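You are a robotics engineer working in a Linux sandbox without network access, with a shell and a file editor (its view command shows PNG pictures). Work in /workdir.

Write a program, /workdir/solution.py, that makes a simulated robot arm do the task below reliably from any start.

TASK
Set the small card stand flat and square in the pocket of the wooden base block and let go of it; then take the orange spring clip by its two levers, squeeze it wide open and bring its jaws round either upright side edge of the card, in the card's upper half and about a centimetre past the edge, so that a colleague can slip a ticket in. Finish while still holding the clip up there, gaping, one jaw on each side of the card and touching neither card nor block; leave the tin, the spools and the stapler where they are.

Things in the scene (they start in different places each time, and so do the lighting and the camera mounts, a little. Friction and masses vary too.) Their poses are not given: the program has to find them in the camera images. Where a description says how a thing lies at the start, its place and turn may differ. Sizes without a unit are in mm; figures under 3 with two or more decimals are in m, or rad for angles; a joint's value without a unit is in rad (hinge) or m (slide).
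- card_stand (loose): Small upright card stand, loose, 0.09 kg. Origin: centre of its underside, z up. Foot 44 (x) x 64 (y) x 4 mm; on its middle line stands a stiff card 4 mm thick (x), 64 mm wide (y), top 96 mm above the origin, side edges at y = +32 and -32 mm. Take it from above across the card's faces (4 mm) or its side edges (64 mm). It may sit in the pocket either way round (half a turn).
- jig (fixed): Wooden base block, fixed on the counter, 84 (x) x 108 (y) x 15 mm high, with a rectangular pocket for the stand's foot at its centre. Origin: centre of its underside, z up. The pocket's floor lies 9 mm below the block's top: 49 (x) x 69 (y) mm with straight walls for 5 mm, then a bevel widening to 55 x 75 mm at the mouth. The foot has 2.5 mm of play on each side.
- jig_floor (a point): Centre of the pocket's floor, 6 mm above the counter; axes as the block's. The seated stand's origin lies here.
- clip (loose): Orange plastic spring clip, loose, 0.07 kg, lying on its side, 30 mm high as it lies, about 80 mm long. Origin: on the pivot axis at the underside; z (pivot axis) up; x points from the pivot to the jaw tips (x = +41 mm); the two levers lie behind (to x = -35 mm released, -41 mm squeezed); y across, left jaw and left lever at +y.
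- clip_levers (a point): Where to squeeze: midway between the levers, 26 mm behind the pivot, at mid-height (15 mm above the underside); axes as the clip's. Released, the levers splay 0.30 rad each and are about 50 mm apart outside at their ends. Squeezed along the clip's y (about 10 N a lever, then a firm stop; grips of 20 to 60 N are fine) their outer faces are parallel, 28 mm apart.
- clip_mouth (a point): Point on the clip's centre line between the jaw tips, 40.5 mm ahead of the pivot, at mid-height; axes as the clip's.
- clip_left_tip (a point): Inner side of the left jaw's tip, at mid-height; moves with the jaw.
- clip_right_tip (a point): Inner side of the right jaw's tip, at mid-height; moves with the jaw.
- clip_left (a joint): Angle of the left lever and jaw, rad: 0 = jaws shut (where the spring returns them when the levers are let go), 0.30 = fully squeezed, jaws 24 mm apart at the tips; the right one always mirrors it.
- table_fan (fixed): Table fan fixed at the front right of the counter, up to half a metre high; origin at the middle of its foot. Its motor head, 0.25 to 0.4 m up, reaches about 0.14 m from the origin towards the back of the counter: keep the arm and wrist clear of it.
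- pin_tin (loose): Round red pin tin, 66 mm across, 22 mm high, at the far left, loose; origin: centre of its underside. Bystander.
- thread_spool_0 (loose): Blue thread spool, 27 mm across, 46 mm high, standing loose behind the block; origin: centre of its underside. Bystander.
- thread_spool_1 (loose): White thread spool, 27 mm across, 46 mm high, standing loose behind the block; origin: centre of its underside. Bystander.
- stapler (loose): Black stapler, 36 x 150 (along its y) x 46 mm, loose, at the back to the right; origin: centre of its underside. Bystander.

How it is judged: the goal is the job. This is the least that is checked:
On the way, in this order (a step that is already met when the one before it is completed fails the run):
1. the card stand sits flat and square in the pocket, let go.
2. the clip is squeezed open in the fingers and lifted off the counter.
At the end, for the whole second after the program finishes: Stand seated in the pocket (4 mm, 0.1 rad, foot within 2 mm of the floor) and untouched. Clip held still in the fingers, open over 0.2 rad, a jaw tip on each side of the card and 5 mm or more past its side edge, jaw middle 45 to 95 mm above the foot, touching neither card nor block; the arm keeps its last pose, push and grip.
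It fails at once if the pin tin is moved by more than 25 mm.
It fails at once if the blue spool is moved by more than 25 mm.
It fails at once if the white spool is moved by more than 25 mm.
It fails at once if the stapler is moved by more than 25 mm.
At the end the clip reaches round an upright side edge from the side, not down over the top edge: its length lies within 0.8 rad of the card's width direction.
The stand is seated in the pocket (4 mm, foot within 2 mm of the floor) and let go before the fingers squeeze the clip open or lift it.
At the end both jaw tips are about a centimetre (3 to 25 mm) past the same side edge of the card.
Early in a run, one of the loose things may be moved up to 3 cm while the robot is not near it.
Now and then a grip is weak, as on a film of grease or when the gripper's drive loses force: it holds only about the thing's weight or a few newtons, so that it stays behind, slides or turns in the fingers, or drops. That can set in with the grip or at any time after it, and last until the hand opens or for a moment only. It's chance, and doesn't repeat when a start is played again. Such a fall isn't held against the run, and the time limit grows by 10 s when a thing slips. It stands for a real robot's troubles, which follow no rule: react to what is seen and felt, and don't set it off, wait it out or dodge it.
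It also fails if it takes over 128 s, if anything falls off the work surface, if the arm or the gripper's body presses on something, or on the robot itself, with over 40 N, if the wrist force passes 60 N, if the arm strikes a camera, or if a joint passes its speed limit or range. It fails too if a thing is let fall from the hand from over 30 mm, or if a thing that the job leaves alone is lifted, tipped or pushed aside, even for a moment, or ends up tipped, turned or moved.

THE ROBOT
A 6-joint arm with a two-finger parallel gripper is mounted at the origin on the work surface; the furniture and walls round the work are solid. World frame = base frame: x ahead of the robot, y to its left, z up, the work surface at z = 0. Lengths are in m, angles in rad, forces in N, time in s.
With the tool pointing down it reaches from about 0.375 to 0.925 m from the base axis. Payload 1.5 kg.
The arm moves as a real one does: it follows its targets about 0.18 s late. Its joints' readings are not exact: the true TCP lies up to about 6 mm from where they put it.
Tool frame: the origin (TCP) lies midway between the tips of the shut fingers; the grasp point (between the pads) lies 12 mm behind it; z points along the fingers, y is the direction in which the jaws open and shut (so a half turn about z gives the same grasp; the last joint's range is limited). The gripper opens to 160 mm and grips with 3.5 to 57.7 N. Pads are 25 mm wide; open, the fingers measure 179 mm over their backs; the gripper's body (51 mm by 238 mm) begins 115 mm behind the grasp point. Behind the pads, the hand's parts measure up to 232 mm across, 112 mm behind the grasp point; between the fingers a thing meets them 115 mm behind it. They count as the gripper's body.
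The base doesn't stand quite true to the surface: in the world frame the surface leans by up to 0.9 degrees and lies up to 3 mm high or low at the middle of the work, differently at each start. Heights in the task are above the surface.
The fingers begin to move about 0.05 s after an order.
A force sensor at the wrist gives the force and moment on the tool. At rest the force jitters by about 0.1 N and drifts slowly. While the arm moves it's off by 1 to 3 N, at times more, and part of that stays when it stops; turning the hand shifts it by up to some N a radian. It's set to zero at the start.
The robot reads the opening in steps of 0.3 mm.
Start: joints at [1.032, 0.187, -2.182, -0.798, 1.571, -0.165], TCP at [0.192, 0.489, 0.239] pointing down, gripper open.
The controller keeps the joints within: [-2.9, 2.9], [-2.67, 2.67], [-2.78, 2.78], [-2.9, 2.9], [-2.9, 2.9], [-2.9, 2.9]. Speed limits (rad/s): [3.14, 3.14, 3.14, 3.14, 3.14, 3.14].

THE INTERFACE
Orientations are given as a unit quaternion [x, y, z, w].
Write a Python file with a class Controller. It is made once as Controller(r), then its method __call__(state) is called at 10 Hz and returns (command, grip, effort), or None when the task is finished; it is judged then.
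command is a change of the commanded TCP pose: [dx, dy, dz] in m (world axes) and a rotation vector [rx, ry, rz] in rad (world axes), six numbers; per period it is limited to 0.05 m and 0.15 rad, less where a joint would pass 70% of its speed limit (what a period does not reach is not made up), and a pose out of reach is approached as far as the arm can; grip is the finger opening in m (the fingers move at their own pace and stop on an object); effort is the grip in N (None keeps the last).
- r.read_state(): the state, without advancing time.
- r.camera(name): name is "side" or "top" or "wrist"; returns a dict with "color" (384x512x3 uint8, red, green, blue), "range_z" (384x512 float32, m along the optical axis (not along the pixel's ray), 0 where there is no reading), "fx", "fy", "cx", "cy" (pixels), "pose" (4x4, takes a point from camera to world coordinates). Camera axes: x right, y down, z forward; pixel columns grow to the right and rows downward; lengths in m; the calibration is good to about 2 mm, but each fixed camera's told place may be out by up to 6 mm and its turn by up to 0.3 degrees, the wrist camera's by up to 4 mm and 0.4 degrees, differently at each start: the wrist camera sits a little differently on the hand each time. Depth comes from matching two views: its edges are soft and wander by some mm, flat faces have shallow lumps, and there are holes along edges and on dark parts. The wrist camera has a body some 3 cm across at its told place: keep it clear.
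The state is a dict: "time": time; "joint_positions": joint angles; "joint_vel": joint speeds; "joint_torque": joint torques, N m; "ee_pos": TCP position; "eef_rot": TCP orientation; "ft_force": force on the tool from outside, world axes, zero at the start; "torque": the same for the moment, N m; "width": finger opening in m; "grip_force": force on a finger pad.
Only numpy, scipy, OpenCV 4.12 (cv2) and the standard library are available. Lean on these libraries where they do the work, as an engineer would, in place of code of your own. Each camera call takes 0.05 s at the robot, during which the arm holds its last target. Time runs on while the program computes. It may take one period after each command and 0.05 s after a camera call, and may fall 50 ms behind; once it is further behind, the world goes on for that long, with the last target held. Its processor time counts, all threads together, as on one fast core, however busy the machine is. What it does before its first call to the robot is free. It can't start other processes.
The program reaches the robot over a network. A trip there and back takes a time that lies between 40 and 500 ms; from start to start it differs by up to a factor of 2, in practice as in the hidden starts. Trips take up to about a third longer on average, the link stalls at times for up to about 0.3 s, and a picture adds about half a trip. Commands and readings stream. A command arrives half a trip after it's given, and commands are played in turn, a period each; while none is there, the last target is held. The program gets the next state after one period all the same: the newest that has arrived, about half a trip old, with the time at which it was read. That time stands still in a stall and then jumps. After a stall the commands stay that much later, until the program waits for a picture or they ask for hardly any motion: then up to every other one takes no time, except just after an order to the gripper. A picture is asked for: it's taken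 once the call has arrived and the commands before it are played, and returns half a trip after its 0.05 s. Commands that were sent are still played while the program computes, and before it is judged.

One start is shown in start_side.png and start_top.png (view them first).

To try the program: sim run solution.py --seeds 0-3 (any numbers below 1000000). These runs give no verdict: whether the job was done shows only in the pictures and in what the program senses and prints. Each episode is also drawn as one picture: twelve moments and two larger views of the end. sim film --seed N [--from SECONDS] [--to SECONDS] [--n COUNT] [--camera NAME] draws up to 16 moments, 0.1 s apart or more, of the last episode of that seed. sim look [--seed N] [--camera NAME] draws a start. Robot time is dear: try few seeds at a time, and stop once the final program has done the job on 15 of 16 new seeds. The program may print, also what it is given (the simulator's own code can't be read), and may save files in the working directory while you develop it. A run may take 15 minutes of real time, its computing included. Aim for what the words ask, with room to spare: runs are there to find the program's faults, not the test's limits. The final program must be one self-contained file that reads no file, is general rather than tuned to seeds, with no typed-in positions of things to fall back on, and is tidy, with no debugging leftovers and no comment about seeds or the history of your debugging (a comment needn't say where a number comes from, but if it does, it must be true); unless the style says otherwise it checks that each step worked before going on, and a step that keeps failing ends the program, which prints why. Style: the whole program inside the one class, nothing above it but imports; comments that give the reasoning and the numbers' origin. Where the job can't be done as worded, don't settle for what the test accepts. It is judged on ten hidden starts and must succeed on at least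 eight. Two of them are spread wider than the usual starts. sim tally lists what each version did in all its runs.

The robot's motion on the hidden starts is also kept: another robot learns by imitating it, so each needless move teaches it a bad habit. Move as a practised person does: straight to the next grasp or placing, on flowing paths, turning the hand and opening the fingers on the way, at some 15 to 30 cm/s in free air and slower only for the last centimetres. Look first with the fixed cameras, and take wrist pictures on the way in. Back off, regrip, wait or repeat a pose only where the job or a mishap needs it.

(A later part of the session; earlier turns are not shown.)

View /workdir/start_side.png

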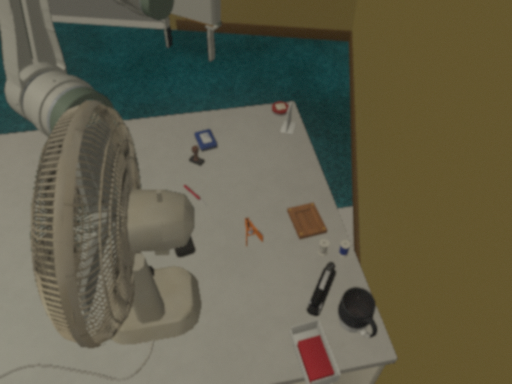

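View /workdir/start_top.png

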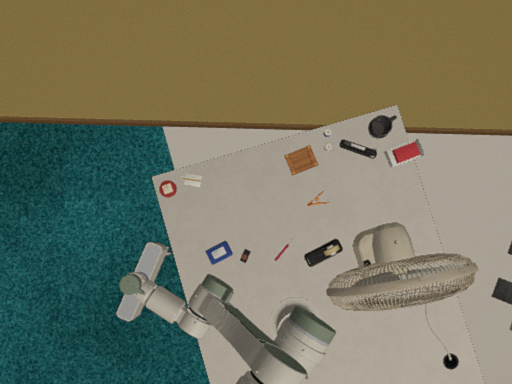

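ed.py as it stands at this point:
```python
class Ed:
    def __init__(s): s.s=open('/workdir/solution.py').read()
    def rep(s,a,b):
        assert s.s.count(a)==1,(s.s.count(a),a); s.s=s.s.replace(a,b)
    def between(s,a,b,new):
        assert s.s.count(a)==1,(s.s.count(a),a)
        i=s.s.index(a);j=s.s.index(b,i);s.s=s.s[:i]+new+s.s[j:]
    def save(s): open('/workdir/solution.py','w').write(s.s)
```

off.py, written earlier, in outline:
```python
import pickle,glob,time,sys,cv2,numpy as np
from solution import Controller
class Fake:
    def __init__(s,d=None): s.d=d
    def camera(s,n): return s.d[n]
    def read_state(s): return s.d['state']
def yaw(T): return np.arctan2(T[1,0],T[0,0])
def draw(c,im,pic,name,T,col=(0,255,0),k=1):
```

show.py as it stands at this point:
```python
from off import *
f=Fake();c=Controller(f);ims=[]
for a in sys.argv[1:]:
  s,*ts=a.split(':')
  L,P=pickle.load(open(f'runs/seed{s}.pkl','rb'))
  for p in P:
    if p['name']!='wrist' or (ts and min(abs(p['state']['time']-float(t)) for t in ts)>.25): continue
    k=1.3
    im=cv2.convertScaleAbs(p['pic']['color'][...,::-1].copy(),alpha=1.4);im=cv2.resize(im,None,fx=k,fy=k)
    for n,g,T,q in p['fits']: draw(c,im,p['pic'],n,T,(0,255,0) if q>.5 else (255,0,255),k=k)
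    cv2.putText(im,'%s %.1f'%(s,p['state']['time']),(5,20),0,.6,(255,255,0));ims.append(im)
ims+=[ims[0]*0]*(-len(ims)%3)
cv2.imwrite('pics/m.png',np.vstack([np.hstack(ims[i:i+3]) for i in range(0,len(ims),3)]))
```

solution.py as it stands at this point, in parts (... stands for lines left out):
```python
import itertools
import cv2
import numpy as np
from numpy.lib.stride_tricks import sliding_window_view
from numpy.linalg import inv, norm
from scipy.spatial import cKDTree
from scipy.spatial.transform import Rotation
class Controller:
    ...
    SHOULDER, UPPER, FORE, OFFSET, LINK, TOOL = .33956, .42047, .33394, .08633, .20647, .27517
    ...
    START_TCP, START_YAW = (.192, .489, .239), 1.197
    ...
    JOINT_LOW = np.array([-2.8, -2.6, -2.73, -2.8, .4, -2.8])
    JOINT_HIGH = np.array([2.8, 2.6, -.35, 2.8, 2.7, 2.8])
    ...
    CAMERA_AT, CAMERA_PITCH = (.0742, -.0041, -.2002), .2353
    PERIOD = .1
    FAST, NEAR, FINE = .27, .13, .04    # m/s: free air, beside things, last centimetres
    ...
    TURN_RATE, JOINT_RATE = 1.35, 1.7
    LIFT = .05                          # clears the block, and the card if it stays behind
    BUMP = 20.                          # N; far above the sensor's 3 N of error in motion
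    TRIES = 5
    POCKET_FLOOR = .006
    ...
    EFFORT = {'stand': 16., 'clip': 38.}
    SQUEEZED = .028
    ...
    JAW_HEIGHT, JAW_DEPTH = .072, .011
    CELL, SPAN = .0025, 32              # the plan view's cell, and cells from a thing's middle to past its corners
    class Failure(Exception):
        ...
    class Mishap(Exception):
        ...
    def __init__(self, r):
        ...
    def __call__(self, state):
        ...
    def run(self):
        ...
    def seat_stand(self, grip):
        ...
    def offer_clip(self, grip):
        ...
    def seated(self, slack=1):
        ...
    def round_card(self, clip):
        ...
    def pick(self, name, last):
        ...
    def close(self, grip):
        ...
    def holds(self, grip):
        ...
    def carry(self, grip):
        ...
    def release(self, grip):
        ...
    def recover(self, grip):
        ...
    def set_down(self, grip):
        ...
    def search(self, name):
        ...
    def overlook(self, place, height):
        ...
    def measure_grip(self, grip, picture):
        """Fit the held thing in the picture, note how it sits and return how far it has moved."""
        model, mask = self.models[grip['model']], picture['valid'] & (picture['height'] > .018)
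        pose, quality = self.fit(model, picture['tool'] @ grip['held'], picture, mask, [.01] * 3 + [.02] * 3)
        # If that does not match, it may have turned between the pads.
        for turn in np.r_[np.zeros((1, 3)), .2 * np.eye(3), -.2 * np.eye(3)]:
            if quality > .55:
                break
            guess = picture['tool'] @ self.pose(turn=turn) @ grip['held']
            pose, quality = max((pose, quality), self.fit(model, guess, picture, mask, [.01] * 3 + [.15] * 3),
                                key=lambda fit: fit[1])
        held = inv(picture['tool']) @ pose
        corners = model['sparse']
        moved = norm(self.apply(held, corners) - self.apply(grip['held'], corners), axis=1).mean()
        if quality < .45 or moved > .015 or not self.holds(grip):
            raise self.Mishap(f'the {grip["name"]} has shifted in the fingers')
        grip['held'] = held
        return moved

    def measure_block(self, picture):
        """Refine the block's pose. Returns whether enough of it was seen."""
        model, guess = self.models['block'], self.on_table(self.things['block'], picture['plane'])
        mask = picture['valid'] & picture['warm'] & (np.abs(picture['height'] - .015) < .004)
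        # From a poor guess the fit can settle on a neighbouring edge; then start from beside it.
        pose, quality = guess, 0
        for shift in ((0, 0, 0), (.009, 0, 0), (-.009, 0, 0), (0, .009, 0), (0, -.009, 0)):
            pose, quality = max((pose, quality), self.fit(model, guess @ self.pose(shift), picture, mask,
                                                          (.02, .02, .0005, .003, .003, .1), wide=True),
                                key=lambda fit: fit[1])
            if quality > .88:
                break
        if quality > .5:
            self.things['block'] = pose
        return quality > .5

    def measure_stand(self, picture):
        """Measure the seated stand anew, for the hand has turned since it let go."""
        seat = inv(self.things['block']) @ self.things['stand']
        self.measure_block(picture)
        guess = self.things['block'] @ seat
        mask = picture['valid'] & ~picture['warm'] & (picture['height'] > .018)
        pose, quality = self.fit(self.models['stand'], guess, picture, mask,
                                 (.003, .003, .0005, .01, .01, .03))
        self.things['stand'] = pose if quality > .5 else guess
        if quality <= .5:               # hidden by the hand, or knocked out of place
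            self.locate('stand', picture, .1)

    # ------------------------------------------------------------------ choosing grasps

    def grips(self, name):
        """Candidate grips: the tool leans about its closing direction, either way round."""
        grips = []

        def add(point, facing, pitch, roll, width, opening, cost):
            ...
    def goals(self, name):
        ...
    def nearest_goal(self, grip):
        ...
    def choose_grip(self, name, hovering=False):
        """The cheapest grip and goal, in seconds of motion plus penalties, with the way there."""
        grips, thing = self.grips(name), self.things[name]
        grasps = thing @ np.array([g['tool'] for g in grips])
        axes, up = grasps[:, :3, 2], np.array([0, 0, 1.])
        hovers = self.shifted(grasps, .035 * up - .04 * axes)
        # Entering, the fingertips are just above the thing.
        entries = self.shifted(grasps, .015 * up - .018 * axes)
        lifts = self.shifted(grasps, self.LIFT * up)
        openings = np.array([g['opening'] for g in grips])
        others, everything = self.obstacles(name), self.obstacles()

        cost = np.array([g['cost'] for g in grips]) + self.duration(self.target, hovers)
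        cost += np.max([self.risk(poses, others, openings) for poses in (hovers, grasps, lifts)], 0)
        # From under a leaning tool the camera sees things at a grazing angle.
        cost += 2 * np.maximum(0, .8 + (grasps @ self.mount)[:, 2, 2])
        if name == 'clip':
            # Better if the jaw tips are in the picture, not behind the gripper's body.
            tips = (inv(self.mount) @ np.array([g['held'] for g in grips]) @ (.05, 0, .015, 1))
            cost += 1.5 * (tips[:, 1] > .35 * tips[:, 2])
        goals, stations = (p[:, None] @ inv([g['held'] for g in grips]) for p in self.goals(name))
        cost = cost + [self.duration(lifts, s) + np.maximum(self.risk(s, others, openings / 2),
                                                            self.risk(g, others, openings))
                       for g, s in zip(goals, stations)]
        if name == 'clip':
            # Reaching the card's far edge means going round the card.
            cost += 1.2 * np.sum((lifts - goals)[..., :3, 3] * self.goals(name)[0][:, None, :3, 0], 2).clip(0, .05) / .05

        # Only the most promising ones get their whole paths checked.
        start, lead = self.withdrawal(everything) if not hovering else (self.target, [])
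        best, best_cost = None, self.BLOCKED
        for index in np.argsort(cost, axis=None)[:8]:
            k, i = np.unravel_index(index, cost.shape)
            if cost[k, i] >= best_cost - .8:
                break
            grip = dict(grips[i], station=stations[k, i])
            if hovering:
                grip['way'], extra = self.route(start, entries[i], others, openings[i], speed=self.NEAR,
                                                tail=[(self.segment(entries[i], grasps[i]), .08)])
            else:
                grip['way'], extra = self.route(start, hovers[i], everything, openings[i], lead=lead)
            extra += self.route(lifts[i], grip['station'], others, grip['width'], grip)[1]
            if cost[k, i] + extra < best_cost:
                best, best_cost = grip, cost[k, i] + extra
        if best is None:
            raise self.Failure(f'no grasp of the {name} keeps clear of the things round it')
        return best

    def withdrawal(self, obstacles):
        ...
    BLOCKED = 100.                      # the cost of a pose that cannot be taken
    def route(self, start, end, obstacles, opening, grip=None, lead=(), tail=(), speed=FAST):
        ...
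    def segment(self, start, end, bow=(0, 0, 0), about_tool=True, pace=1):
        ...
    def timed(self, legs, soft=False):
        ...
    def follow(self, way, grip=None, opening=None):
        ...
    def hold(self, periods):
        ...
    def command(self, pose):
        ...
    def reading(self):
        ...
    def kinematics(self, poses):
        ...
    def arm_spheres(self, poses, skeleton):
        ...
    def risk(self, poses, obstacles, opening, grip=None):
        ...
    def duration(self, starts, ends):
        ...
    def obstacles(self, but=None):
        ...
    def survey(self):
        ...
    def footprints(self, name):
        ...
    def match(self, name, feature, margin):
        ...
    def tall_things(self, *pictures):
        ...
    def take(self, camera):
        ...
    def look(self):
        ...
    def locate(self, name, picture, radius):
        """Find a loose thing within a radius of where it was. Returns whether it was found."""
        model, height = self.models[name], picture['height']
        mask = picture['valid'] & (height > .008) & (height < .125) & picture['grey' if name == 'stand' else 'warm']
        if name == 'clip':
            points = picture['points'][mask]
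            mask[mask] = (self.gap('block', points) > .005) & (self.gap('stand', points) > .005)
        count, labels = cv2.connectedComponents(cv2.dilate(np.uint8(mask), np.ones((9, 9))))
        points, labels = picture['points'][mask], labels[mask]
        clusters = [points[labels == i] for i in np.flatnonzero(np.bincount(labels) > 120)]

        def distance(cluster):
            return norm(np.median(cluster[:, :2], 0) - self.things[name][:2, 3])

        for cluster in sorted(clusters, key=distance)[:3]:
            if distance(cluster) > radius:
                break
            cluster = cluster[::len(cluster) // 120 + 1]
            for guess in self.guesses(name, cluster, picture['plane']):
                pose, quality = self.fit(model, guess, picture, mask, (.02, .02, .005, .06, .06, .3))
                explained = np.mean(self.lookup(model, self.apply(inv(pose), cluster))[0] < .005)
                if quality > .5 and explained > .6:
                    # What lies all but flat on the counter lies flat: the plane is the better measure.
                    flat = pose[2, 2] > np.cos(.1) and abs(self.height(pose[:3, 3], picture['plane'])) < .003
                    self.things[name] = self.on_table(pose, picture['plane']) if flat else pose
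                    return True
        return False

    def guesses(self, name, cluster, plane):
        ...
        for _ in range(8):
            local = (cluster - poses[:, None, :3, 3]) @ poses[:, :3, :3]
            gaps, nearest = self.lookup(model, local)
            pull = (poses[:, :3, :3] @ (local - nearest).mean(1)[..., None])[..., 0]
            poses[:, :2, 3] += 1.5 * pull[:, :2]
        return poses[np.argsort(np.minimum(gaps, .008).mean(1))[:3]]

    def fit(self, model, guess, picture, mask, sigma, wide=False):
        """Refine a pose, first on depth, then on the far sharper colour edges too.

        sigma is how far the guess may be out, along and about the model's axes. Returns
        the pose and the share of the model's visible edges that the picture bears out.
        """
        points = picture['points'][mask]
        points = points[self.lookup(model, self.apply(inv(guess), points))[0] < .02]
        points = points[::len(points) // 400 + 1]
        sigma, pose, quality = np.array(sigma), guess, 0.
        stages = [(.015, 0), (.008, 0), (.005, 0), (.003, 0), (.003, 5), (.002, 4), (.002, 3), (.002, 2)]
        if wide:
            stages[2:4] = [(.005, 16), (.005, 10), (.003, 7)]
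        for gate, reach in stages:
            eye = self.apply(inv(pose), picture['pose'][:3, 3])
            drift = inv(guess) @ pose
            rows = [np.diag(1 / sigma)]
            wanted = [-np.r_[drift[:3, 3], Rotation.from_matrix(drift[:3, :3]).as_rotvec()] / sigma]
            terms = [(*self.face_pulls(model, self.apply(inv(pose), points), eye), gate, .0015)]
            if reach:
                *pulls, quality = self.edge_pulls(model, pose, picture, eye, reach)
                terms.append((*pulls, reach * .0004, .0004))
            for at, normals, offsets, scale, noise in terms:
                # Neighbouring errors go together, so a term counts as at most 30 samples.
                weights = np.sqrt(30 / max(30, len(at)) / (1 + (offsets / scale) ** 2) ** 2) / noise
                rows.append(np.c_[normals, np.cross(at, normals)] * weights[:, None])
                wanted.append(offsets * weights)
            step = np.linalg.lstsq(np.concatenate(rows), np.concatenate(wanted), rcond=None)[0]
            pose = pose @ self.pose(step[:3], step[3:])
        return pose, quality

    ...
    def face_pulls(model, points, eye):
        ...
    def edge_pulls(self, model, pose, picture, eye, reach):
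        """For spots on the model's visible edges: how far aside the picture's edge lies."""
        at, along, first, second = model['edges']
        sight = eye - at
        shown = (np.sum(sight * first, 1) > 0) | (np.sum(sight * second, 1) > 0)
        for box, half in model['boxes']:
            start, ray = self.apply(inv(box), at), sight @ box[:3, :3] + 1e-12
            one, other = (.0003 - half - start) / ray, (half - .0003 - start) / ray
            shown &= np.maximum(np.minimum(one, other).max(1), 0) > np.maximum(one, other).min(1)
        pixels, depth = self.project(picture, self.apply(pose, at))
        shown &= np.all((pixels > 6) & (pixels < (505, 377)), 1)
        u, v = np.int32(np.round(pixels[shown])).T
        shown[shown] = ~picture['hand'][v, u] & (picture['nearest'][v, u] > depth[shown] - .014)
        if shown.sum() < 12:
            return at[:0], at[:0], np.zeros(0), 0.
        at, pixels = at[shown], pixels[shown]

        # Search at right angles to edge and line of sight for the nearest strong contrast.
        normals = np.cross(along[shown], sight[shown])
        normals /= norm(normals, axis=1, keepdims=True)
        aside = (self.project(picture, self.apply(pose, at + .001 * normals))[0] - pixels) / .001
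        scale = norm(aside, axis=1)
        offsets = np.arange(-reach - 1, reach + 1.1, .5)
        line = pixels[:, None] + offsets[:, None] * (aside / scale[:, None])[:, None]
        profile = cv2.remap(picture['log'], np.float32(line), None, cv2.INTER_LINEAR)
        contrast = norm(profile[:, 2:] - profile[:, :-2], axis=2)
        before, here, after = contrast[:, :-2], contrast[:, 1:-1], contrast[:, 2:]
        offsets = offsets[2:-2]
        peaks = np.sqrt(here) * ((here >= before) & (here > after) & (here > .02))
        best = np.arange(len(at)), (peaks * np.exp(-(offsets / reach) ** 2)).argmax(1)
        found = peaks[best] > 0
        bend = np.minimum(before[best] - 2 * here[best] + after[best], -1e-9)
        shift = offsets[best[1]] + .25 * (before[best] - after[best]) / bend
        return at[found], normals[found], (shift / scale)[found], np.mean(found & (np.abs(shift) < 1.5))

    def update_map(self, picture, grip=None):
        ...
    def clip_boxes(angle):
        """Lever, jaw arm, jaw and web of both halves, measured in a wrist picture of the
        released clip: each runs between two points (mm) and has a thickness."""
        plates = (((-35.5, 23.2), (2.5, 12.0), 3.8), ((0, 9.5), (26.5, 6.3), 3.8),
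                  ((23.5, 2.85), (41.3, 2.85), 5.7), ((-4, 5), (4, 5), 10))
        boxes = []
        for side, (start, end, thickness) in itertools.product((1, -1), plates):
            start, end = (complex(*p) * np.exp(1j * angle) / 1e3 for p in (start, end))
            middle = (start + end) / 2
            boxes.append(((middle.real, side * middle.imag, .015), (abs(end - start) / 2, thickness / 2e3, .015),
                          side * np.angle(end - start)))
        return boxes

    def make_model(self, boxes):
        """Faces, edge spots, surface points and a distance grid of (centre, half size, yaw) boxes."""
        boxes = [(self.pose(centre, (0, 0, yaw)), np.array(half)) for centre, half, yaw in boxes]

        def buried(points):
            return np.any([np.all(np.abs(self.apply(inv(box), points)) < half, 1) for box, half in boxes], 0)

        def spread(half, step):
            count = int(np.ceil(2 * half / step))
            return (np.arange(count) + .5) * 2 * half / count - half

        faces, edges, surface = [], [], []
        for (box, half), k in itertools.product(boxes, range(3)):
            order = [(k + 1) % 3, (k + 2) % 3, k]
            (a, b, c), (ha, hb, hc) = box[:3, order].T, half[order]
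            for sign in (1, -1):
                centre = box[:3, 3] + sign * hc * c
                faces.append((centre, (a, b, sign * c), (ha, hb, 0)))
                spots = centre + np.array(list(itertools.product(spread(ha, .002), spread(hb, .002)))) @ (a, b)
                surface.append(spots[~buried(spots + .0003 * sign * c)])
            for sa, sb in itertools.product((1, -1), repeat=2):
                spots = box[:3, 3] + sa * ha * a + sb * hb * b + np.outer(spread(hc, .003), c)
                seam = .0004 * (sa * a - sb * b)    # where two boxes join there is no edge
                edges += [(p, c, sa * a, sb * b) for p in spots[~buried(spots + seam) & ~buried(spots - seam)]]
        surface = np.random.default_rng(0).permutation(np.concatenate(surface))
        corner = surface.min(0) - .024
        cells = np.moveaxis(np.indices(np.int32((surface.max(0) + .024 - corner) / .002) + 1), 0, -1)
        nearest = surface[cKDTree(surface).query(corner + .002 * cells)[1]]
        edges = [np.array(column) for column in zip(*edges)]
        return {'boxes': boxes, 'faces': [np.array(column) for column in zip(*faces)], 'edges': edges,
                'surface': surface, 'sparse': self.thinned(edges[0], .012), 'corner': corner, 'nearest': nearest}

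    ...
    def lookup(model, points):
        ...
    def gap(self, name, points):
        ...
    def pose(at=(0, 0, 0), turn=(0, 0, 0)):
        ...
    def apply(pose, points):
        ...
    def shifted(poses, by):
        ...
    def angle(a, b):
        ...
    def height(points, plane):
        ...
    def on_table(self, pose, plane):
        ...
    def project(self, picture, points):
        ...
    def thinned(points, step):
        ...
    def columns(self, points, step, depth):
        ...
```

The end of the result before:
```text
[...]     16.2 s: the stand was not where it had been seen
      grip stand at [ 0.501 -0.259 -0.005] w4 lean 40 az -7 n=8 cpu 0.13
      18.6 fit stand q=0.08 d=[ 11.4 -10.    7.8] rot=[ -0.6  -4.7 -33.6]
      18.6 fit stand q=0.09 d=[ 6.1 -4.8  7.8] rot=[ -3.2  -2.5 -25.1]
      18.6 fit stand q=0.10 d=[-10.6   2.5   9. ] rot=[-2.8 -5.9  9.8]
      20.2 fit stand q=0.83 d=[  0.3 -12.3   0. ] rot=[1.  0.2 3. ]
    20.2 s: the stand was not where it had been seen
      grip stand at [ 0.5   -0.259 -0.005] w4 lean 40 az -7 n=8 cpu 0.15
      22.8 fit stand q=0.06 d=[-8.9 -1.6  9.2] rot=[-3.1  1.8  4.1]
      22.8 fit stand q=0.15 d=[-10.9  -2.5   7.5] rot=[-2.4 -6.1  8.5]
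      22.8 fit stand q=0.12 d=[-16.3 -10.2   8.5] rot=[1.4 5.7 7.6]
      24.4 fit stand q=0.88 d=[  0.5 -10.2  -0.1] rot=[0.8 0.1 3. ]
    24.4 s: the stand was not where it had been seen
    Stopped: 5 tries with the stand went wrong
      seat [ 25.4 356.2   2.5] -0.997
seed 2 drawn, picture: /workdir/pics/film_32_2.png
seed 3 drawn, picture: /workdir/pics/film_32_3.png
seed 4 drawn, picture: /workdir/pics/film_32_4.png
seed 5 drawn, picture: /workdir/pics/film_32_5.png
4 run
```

```bash
cd /workdir; python3 show.py 2:9.5:21.3:32.9:34.9 4:8.4:28.8 5:6.5:8.2:10.6
```

View /workdir/pics/m.png

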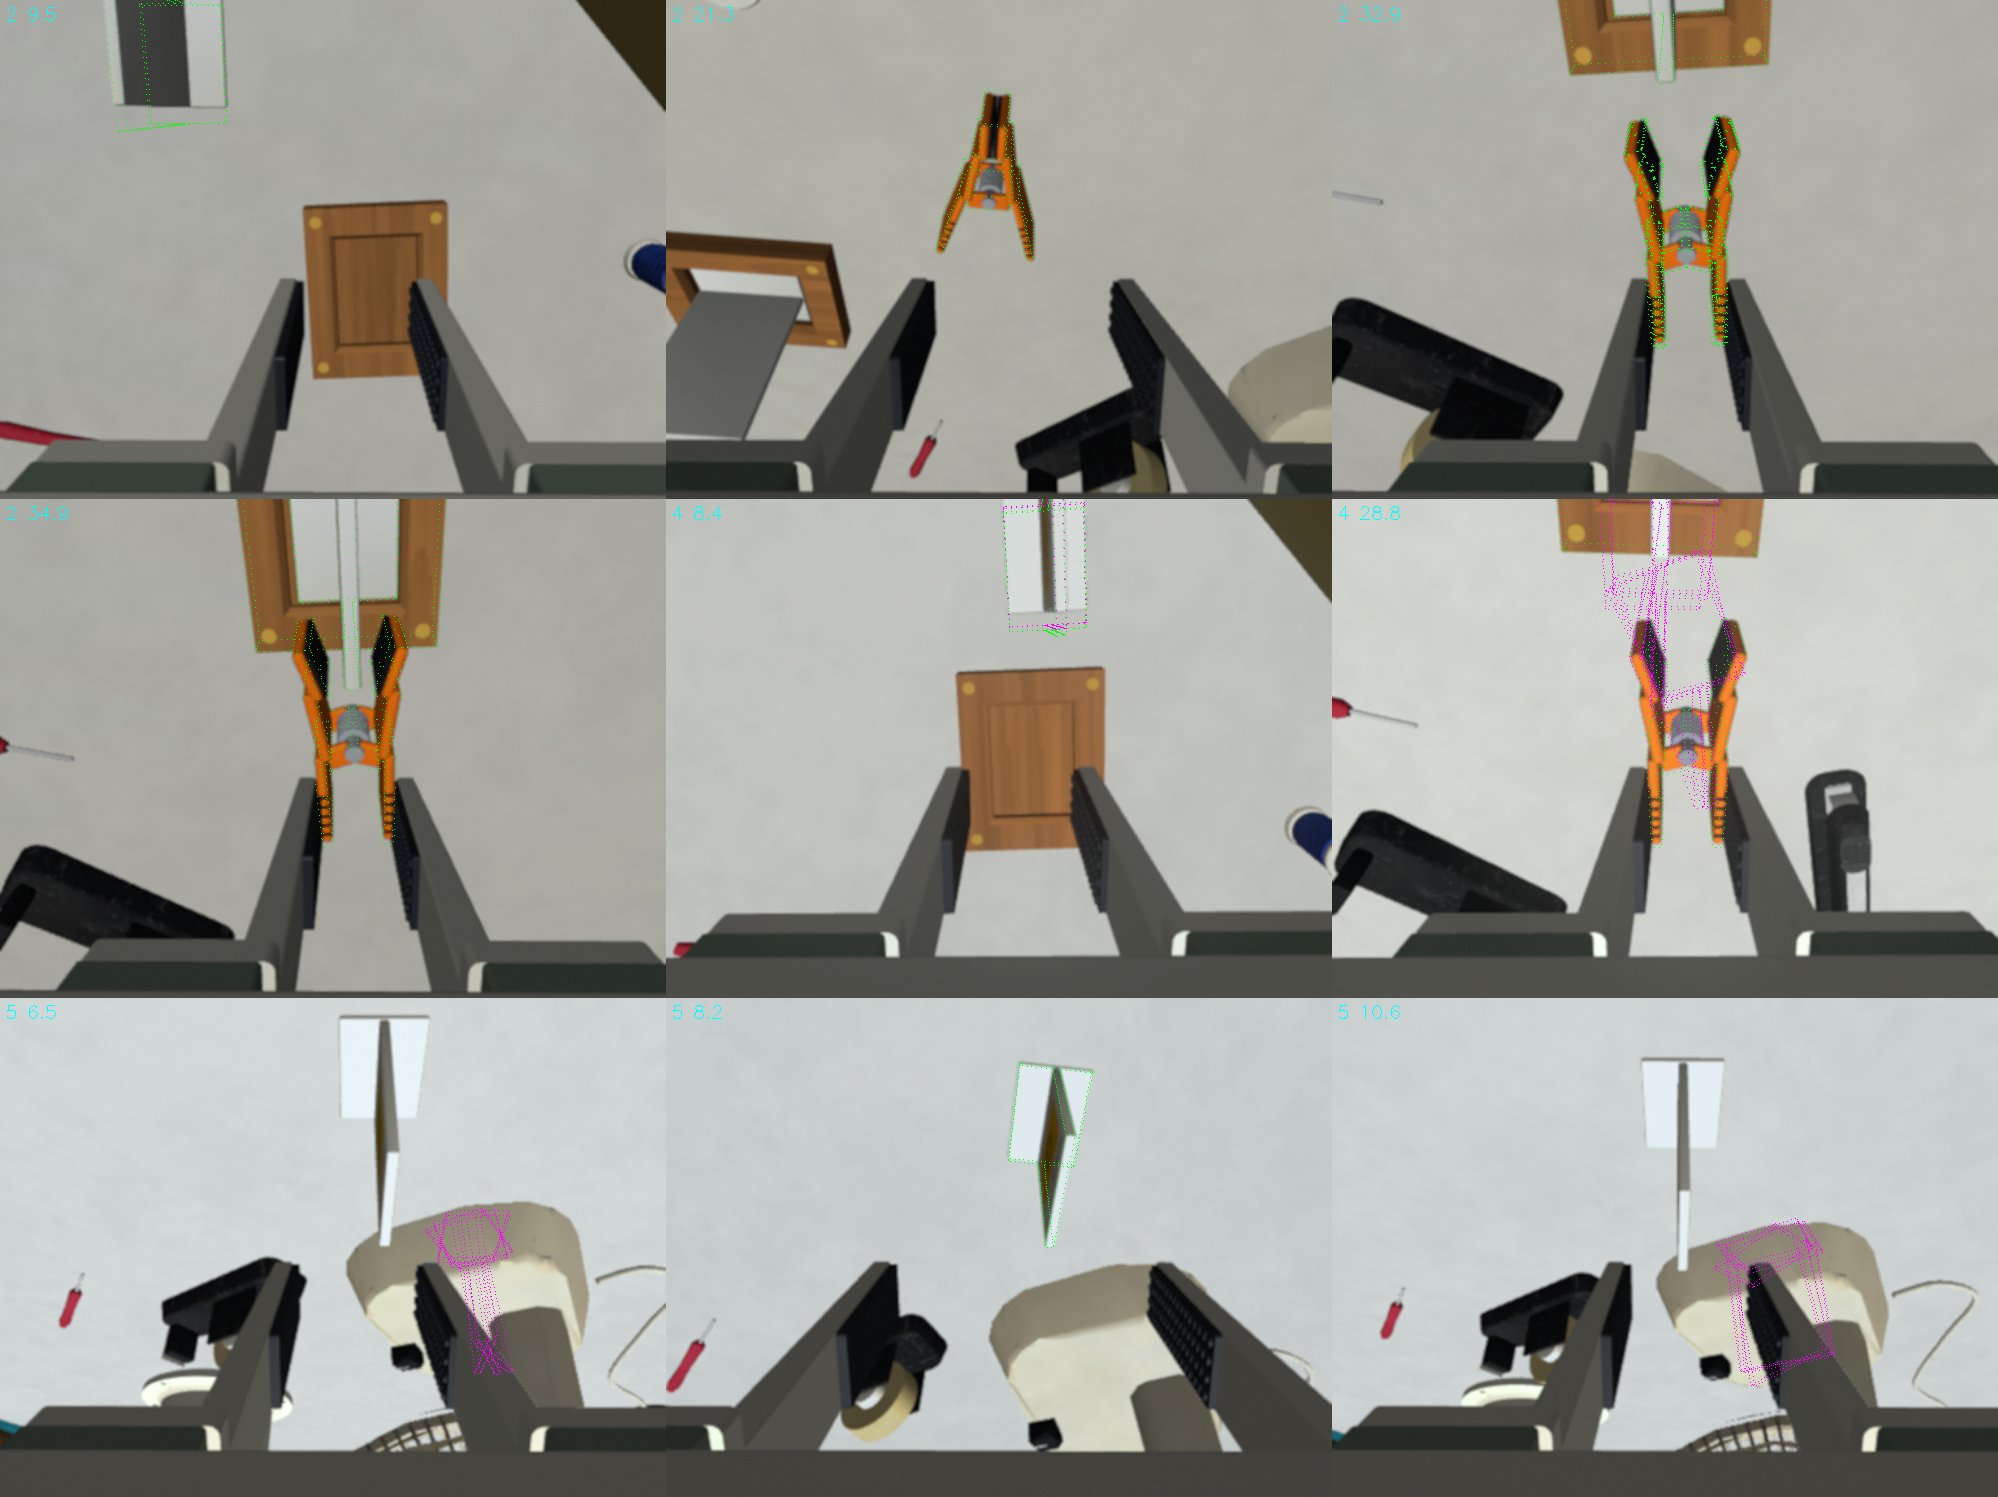

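```bash
cd /workdir; python3 - <<'E'
from ed import Ed
e=Ed()
e.between("        model, mask = self.models[grip['model']], picture","        held = inv(picture['tool']) @ pose",'''        model, mask = self.models[grip['model']], picture['valid'] & (picture['height'] > .018)
        # First as it was meant to sit, then as if it had turned between the pads.
        starts = [(picture['tool'] @ grip['held'], [.01] * 3 + [.02] * 3)]
        starts += [(picture['tool'] @ self.pose(turn=turn) @ grip['held'], [.01] * 3 + [.15] * 3)
                   for turn in (np.zeros(3), *.2 * np.eye(3), *-.2 * np.eye(3))]
        pose, quality = self.best_fit(model, starts, picture, mask)
''')
e.rep("if quality < .45 or moved","if quality < self.MATCH or moved")
e.between("        pose, quality = guess, 0\n","    def measure_stand",'''        starts = [(guess @ self.pose(shift), (.02, .02, .0005, .003, .003, .1))
                  for shift in ((0, 0, 0), (.009, 0, 0), (-.009, 0, 0), (0, .009, 0), (0, -.009, 0))]
        pose, quality = self.best_fit(model, starts, picture, mask, wide=True)
        if quality > self.MATCH:
            self.things['block'] = pose
        return quality > self.MATCH

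''')
e.between("        self.things['stand'] = pose if quality > .5","    # ------------------------------------------------------------------ choosing",'''        self.things['stand'] = pose if quality > self.MATCH else guess
        if quality <= self.MATCH:       # hidden by the hand, or knocked out of place
            self.locate('stand', picture, .1)

''')
e.rep("    TRIES = 5\n","    TRIES = 5\n    MATCH, GOOD_MATCH = .65, .8          # share of a model's outline found in the picture\n")
e.between("        count, labels = cv2.connectedComponents","    def fit(self",'''        points = picture['points'][mask & picture['smooth']]
        points = points[norm(points[:, :2] - self.things[name][:2, 3], axis=1) < radius + .05]
        if not len(points):
            return False
        # Points belong together if they touch, or all but touch, seen from above.
        cells = tuple(np.int32((points[:, :2] - points[:, :2].min(0)) / .003).T)
        plan = np.zeros(np.max(cells, 1) + 1, np.uint8)
        plan[cells] = 1
        labels = cv2.connectedComponents(cv2.dilate(plan, np.ones((4, 4))))[1][cells]
        clusters = [points[labels == i] for i in np.flatnonzero(np.bincount(labels) > 60)]

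        def distance(cluster):
            return norm(np.median(cluster[:, :2], 0) - self.things[name][:2, 3])

        clusters = [self.thinned(c, .003) for c in sorted(clusters, key=distance)[:3] if distance(c) < radius]
        for tumbled, cluster in itertools.product((False, True), clusters):
            cluster = cluster[::len(cluster) // 120 + 1]
            sigma = (.02, .02, .02, .3, .3, .3) if tumbled else (.02, .02, .005, .06, .06, .3)
            starts = [(guess, sigma) for guess in self.guesses(name, cluster, picture['plane'], tumbled)]
            pose, quality = self.best_fit(model, starts, picture, mask)
            explained = np.mean(self.lookup(model, self.apply(inv(pose), cluster))[0] < .005)
            if quality > self.MATCH and explained > .7:
                if name == 'clip' and pose[2, 2] < 0:       # it is the same either side up
                    pose = pose @ self.pose((0, 0, .03), (np.pi, 0, 0))
                # What lies all but flat on the counter lies flat: the plane is the better measure.
                flat = pose[2, 2] > np.cos(.1) and abs(self.height(pose[:3, 3], picture['plane'])) < .003
                self.things[name] = self.on_table(pose, picture['plane']) if flat else pose
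                return True
        return False

    def guesses(self, name, cluster, plane, tumbled):
        """The poses that best lay the model onto a cluster of points: every heading is tried
        and pulled onto the points, flat on the counter or, if tumbled, lying anyhow."""
        model = self.models[name]
        rests = [(0, 0, 0), (0, 1.8, 0), (np.pi / 2, 0, 0)] if tumbled else [(0, 0, 0)]
        poses = np.array([self.pose(turn=(0, 0, yaw)) @ self.pose(turn=rest)
                          for rest in rests for yaw in np.arange(0, 2 * np.pi, np.pi / 16)])
        poses = self.on_table(self.pose(cluster.mean(0)), plane) @ poses
        if tumbled:
            poses[:, :3, 3] = cluster.mean(0) - poses[:, :3, :3] @ model['surface'].mean(0)
        for _ in range(20 if tumbled else 8):
            local = (cluster - poses[:, None, :3, 3]) @ poses[:, :3, :3]
            gaps, nearest = self.lookup(model, local)
            if tumbled:                 # the rigid fit of Kabsch, for all poses at once
                u, _, vt = np.linalg.svd((cluster - cluster.mean(0)).T @ nearest)
                u[..., 2] *= np.linalg.det(u @ vt)[:, None]
                poses[:, :3, :3] = u @ vt
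            pull = cluster.mean(0) - (poses[:, :3] @ np.c_[nearest.mean(1), np.ones(len(poses))][..., None])[..., 0]
            poses[:, :3, 3] += pull if tumbled else 1.5 * pull * (1, 1, 0)
        ranked = poses[np.argsort(np.minimum(gaps, .008).mean(1))]
        # Depth misses the ends of thin plates, so the best is also tried shifted along them.
        along = np.array((0, .01, 0) if name == 'stand' else (.005, 0, 0))
        others = ranked[self.angle(ranked, ranked[0]) > .4]
        return [ranked[0], ranked[0] @ self.pose(along), ranked[0] @ self.pose(-along), *others[:3 if tumbled else 1]]

    def best_fit(self, model, starts, picture, mask, wide=False):
        """The best of the fits from several (guess, sigma), stopping at a good one."""
        best, best_quality = None, -1
        for guess, sigma in starts:
            pose, quality = self.fit(model, guess, picture, mask, sigma, wide)
            if quality > best_quality + .03:
                best, best_quality = pose, quality
            if quality > self.GOOD_MATCH:
                break
        return best, best_quality

''')
e.rep("the pose and the share of the model's visible edges that","the pose and the share of the model's visible outline that")
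e.rep('''        shown = (np.sum(sight * first, 1) > 0) | (np.sum(sight * second, 1) > 0)
''','''        fronts = np.sum(sight * first, 1) > 0, np.sum(sight * second, 1) > 0
        shown, outline = fronts[0] | fronts[1], fronts[0] ^ fronts[1]
''')
e.rep("        if shown.sum() < 12:","        if np.sum(shown & outline) < 12:")
e.rep("        return at[found], normals[found], (shift / scale)[found], np.mean(found & (np.abs(shift) < 1.5))",
"""        agrees = found & (np.abs(shift) < np.maximum(1.5, .0008 * scale))
        return at[found], normals[found], (shift / scale)[found], agrees[outline[shown]].mean()""")
e.rep('''"""For spots on the model's visible edges: how far aside the picture's edge lies."""''','''"""For spots on the model's visible edges: how far aside the picture's edge lies,
        looking up to reach pixels away. Also the share of the outline that agrees."""''')
e.between("        \"\"\"Lever, jaw arm","    def make_model",'''        """Lever, jaw arm, jaw and the two webs of both halves, measured in wrist pictures of
        the released clip: each runs between two points, with a thickness, bottom and top (mm)."""
        plates = (((-35.5, 23.2), (2.5, 12.0), 3.8, 0, 30), ((0, 9.5), (26.5, 6.3), 3.8, 0, 30),
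                  ((23.5, 2.85), (41.3, 2.85), 5.7, 0, 30),
                  ((-4, 5), (4, 5), 10, 2, 5), ((-4, 5), (4, 5), 10, 25, 28))
        boxes = []
        for side, (start, end, thickness, bottom, top) in itertools.product((1, -1), plates):
            start, end = (complex(*p) * np.exp(1j * angle) for p in (start, end))
            middle = (start + end) / 2
            boxes.append((np.array((middle.real, side * middle.imag, (bottom + top) / 2)) / 1e3,
                          np.array((abs(end - start), thickness, top - bottom)) / 2e3, side * np.angle(end - start)))
        return boxes

''')
e.rep("self.shifted(grasps, .035 * up - .04 * axes)","self.shifted(grasps, .018 * up - .057 * axes)")
e.save()
E
cat > re.py_ <<'E'
E
rm re.py_; cat > refit.py <<'E'
from off import *
from numpy.linalg import inv
from scipy.spatial.transform import Rotation as R
f=Fake();c=Controller(f);fit=c.fit;qs=[]
def ff(*a,**k):
    r=fit(*a,**k);qs.append(round(float(r[1]),2));return r
c.fit=ff
for s in sys.argv[1:]:
  L,P=pickle.load(open(f'runs/seed{s}.pkl','rb'))
  for p in P:
    if p['name']!='wrist' or not p['fits']: continue
    f.d={'wrist':p['pic'],'state':p['state']};pic=c.look();c.things=dict(p['things']);names=[x[0] for x in p['fits']]
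    o='%s %.1f'%(s,p['state']['time']);qs.clear();t=time.process_time()
    def rep(n,T):
        old=max([x for x in p['fits'] if x[0]==n],key=lambda x:x[3])[2];d=inv(old)@T
        r=' | %s %s d=%s a=%.1f'%(n,list(qs),(d[:3,3]*1e3).round(1),np.degrees(np.arccos(min(1,d[2,2]))));qs.clear();return r
    if names[0]=='open clip' or (names[0]=='stand' and 'block' in names):
        g={'name':'x','model':names[0],'held':inv(pic['tool'])@p['fits'][0][1],'width':p['state']['width']};c.effort=1
        try: c.measure_grip(g,pic)
        except c.Mishap: o+=' MISHAP'
        o+=rep(names[0],pic['tool']@g['held'])
        if 'block' in names:
            if names[0]=='stand': c.measure_block(pic);o+=rep('block',c.things['block'])
            else: c.measure_stand(pic);o+=rep('stand',c.things['stand'])
    else:
        if names[0]=='block': c.measure_block(pic);o+=rep('block',c.things['block'])
        n=names[-1]
        if n!='block': o+=' %s'%c.locate(n,pic,.2)+rep(n,c.things[n])
    print(o,'%.2f'%(time.process_time()-t))
E
OMP_NUM_THREADS=1 python3 refit.py 0 1 2 3 4 5
```

```text
0 3.7 True | stand [0.95] d=[-0.  -0.   0.5] a=0.6 0.02
0 8.0 | stand [0.84] d=[-0. -0. -0.] a=0.1 | block [1.0] d=[ 0.  0. -0.] a=0.0 0.03
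0 10.0 | block [1.0] d=[-0.  0.  0.] a=0.0 True | stand [0.96] d=[ 0.2 -0.   0.1] a=0.1 0.03
0 13.3 True | clip [0.95] d=[ 0.2 -0.8  1.3] a=1.1 0.04
0 17.5 | open clip [0.68, 0.69, 0.68, 0.61, 0.68, 0.71, 0.74, 0.61] d=[-0.7 -0.   0.9] a=2.1 | stand [0.62, 1.0, 0.82] d=[ 0.1  0.  -0.3] a=0.0 0.23
0 19.0 | open clip [0.66, 0.7, 0.35, 0.66, 0.4, 0.45, 0.55, 0.43] d=[0.1 0.1 0.4] a=0.1 | stand [1.0, 1.0] d=[-0.1 -0.  -0.7] a=0.1 0.22
0 22.4 True | clip [0.9] d=[0.2 0.1 1. ] a=2.1 0.04
0 24.6 True | stand [0.47, 0.49, 0.5, 0.44, 0.23, 0.14, 0.16, 0.17, 0.35, 0.32, 0.16, 0.32, 0.92] d=[-0.1  0.   0.1] a=0.1 0.26
0 28.2 | stand [0.86] d=[-0.  0. -0.] a=0.0 | block [1.0] d=[ 0.  0. -0.] a=0.0 0.03
0 30.1 | block [1.0] d=[ 0. -0. -0.] a=0.0 True | stand [0.82] d=[ 0. -0. -0.] a=0.0 0.04
0 32.4 True | clip [0.89] d=[0.5 0.1 1.3] a=1.9 0.03
0 35.9 | open clip [0.65, 0.64, 0.69, 0.57, 0.64, 0.62, 0.66, 0.55] d=[0.1 0.5 0.3] a=1.2 | stand [1.0, 1.0] d=[ 0.  -0.  -0.2] a=0.0 0.21
0 37.6 MISHAP | open clip [0.63, 0.63, 0.47, 0.64, 0.46, 0.48, 0.6, 0.48] d=[-0.1  0.  -0.4] a=0.2 | stand [1.0, 0.87] d=[-0.  -0.1 -0.4] a=0.0 0.23
1 3.7 True | stand [0.95] d=[ 0.  -0.1  1.9] a=0.7 0.03
1 7.8 True | stand [0.94] d=[-0.   0.1  1.3] a=0.5 0.02
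1 9.2 True | stand [0.99] d=[-0.  -0.   1.3] a=0.6 0.02
1 13.5 True | stand [0.99] d=[-0.  -0.   1.9] a=0.3 0.02
1 14.9 True | stand [0.97] d=[ 0.  -0.   1.5] a=0.5 0.02
1 19.2 | stand [1.0] d=[ 0. -0.  0.] a=0.0 | block [1.0] d=[-0. -0.  0.] a=0.0 0.03
1 21.2 | block [1.0] d=[-0.  0.  0.] a=0.0 True | stand [1.0] d=[0.  0.  0.1] a=0.0 0.05
1 24.2 True | clip [0.83] d=[-0.   0.1  1.5] a=1.4 0.04
1 28.6 | open clip [0.44, 0.78, 0.77, 0.76, 0.76, 0.42, 0.76, 0.27] d=[-1.4 -5.3 -2.3] a=15.1 0.23
1 31.5 True | clip [0.88] d=[-0.2 -0.   1.2] a=0.4 0.04
1 33.1 True | clip [0.87] d=[-0.2 -0.   1.4] a=0.4 0.04
1 36.5 | open clip [0.65, 0.69, 0.68, 0.62, 0.75, 0.62, 0.6, 0.4] d=[ 0.7 -1.2 -0.5] a=3.5 | stand [1.0, 1.0] d=[-0.1  0.2  0.1] a=0.1 0.25
1 38.1 | open clip [0.66, 0.68, 0.41, 0.65, 0.44, 0.81] d=[0.7 0.8 0.1] a=1.6 | stand [1.0, 1.0] d=[ 0.  -0.2 -0.3] a=0.1 0.20
2 4.0 True | stand [0.96] d=[-0.   0.   1.5] a=0.7 0.03
2 9.5 True | stand [0.98] d=[-0.4 -9.7 -0.3] a=0.9 0.03
2 11.4 True | stand [0.83] d=[-0.2 -0.1  3.2] a=0.7 0.02
2 15.8 | stand [0.99] d=[-0.  0. -0.] a=0.0 | block [1.0] d=[0. 0. 0.] a=0.0 0.03
2 18.2 | block [1.0] d=[-0.  0.  0.] a=0.0 True | stand [0.49, 0.49, 0.7, 0.68] d=[ 0.2  0.1 -0.2] a=0.5 0.09
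2 21.3 False | clip [0.63, 0.58, 0.61, 0.36, 0.51, 0.41, 0.52, 0.61, 0.61, 0.63] d=[  4.7 -21.2  -2.5] a=1.5 0.32
2 26.8 True | clip [0.8, 0.59, 0.81] d=[-0.9 -0.7  1.8] a=2.6 0.10
2 28.6 True | clip [0.72, 0.74, 0.75, 0.4] d=[ 0.3 -0.1  1.6] a=2.4 0.12
2 32.9 | open clip [0.55, 0.61, 0.59, 0.65, 0.33, 0.64, 0.54, 0.51] d=[ 0.8  0.9 -0.7] a=4.4 | stand [1.0, 1.0] d=[0. 0. 0.] a=0.0 0.26
2 34.9 MISHAP | open clip [0.58, 0.64, 0.53, 0.55, 0.45, 0.5, 0.58, 0.43] d=[-0.1  0.  -0.2] a=0.3 | stand [1.0, 1.0] d=[0. 0. 0.] a=0.0 0.25
3 3.2 True | stand [0.96] d=[ 0.  -0.   1.3] a=0.5 0.02
3 7.7 True | stand [0.91] d=[ 0.1 -0.1 -0.6] a=1.3 0.02
3 9.1 True | stand [0.92] d=[-0.2  0.2  0.9] a=1.2 0.02
3 12.6 | stand [0.95] d=[0. 0. 0.] a=0.0 | block [1.0] d=[-0.  0.  0.] a=0.0 0.03
3 14.3 | block [1.0] d=[ 0. -0.  0.] a=0.0 True | stand [0.84] d=[ 0.5  0.  -0.1] a=0.3 0.05
3 16.6 True | clip [0.77, 0.79, 0.8] d=[0.3 0.  1.7] a=0.5 0.08
3 21.1 True | clip [0.92] d=[-0.1  0.3  2. ] a=2.4 0.04
3 22.9 True | clip [0.81] d=[0.5 0.1 1.5] a=1.6 0.04
3 26.8 | open clip [0.66, 0.69, 0.67, 0.65, 0.59, 0.64, 0.68, 0.54] d=[-0.1 -0.4  0.6] a=1.0 | stand [1.0, 1.0] d=[0. 0. 0.] a=0.0 0.28
3 28.4 | open clip [0.6, 0.62, 0.38, 0.63, 0.45, 0.54, 0.66, 0.4] d=[0.3 0.6 0.4] a=0.3 | stand [1.0, 0.95] d=[0. 0. 0.] a=0.0 0.27
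4 4.0 True | stand [0.98] d=[-0.   0.   0.7] a=0.5 0.03
4 8.4 True | stand [0.51, 1.0] d=[  0.  -10.7   0.5] a=0.5 0.04
4 10.0 True | stand [0.97] d=[-0.   0.  -0.8] a=0.0 0.02
4 13.8 | stand [0.91] d=[ 0. -0.  0.] a=0.0 | block [1.0] d=[-0.  0.  0.] a=0.0 0.03
4 15.8 | block [1.0] d=[0. 0. 0.] a=0.0 True | stand [1.0] d=[-0.1  0.1 -0.2] a=0.1 0.05
4 18.6 True | clip [0.84] d=[-0.4 -0.   1.2] a=0.5 0.04
4 23.1 True | clip [0.86] d=[-0.2 -0.   1.9] a=0.6 0.04
4 24.6 True | clip [0.89] d=[-0.3 -0.1  1.6] a=0.3 0.04
4 28.8 | open clip [0.64, 0.61, 0.61, 0.6, 0.6, 0.65, 0.68, 0.5] d=[0.2 1.  0.2] a=1.4 | stand [1.0, 0.65, 0.54, 0.32, 0.33, 0.31, 0.13, 0.17, 0.12, 0.14, 0.22, 0.18, 0.13, 0.15, 0.34, 0.36, 0.15, 0.3, 0.3, 0.3, 0.23, 0.15, 0.38, 0.23, 0.16, 0.23, 0.22, 0.17, 0.2, 0.28, 0.21, 0.21] d=[ 0.2 -2.1  0.2] a=0.4 0.85
4 30.6 | open clip [0.66, 0.69, 0.41, 0.64, 0.42, 0.51, 0.63, 0.4] d=[ 0.3  0.4 -0.1] a=0.7 | stand [1.0, 1.0] d=[0. 0. 0.] a=0.0 0.25
5 6.5 True | stand [1.0] d=[ -16.8 -164.4  -15.5] a=3.0 0.03
5 8.2 True | stand [0.98] d=[-0.  -0.3 -0. ] a=0.4 0.03
5 10.6 True | stand [1.0] d=[145.5   2.6 -20.6] a=5.3 0.03
5 12.2 True | stand [1.0] d=[ 0.  -1.   0.3] a=0.9 0.03
5 14.6 True | stand [0.78, 0.76, 0.51, 0.81] d=[-137.5  -54.4  -20.8] a=5.2 0.07
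5 16.2 True | stand [0.99] d=[ 0.  -1.4  0.1] a=0.9 0.03
5 18.6 True | stand [1.0] d=[  38.2 -164.   -22.1] a=6.5 0.03
5 20.2 True | stand [0.99] d=[ 0.  -1.1 -0. ] a=1.0 0.03
5 22.8 True | stand [0.9] d=[  17.6 -165.3  -17.5] a=6.5 0.03
5 24.4 True | stand [0.98] d=[-0.  -1.3  0.1] a=0.8 0.03
```

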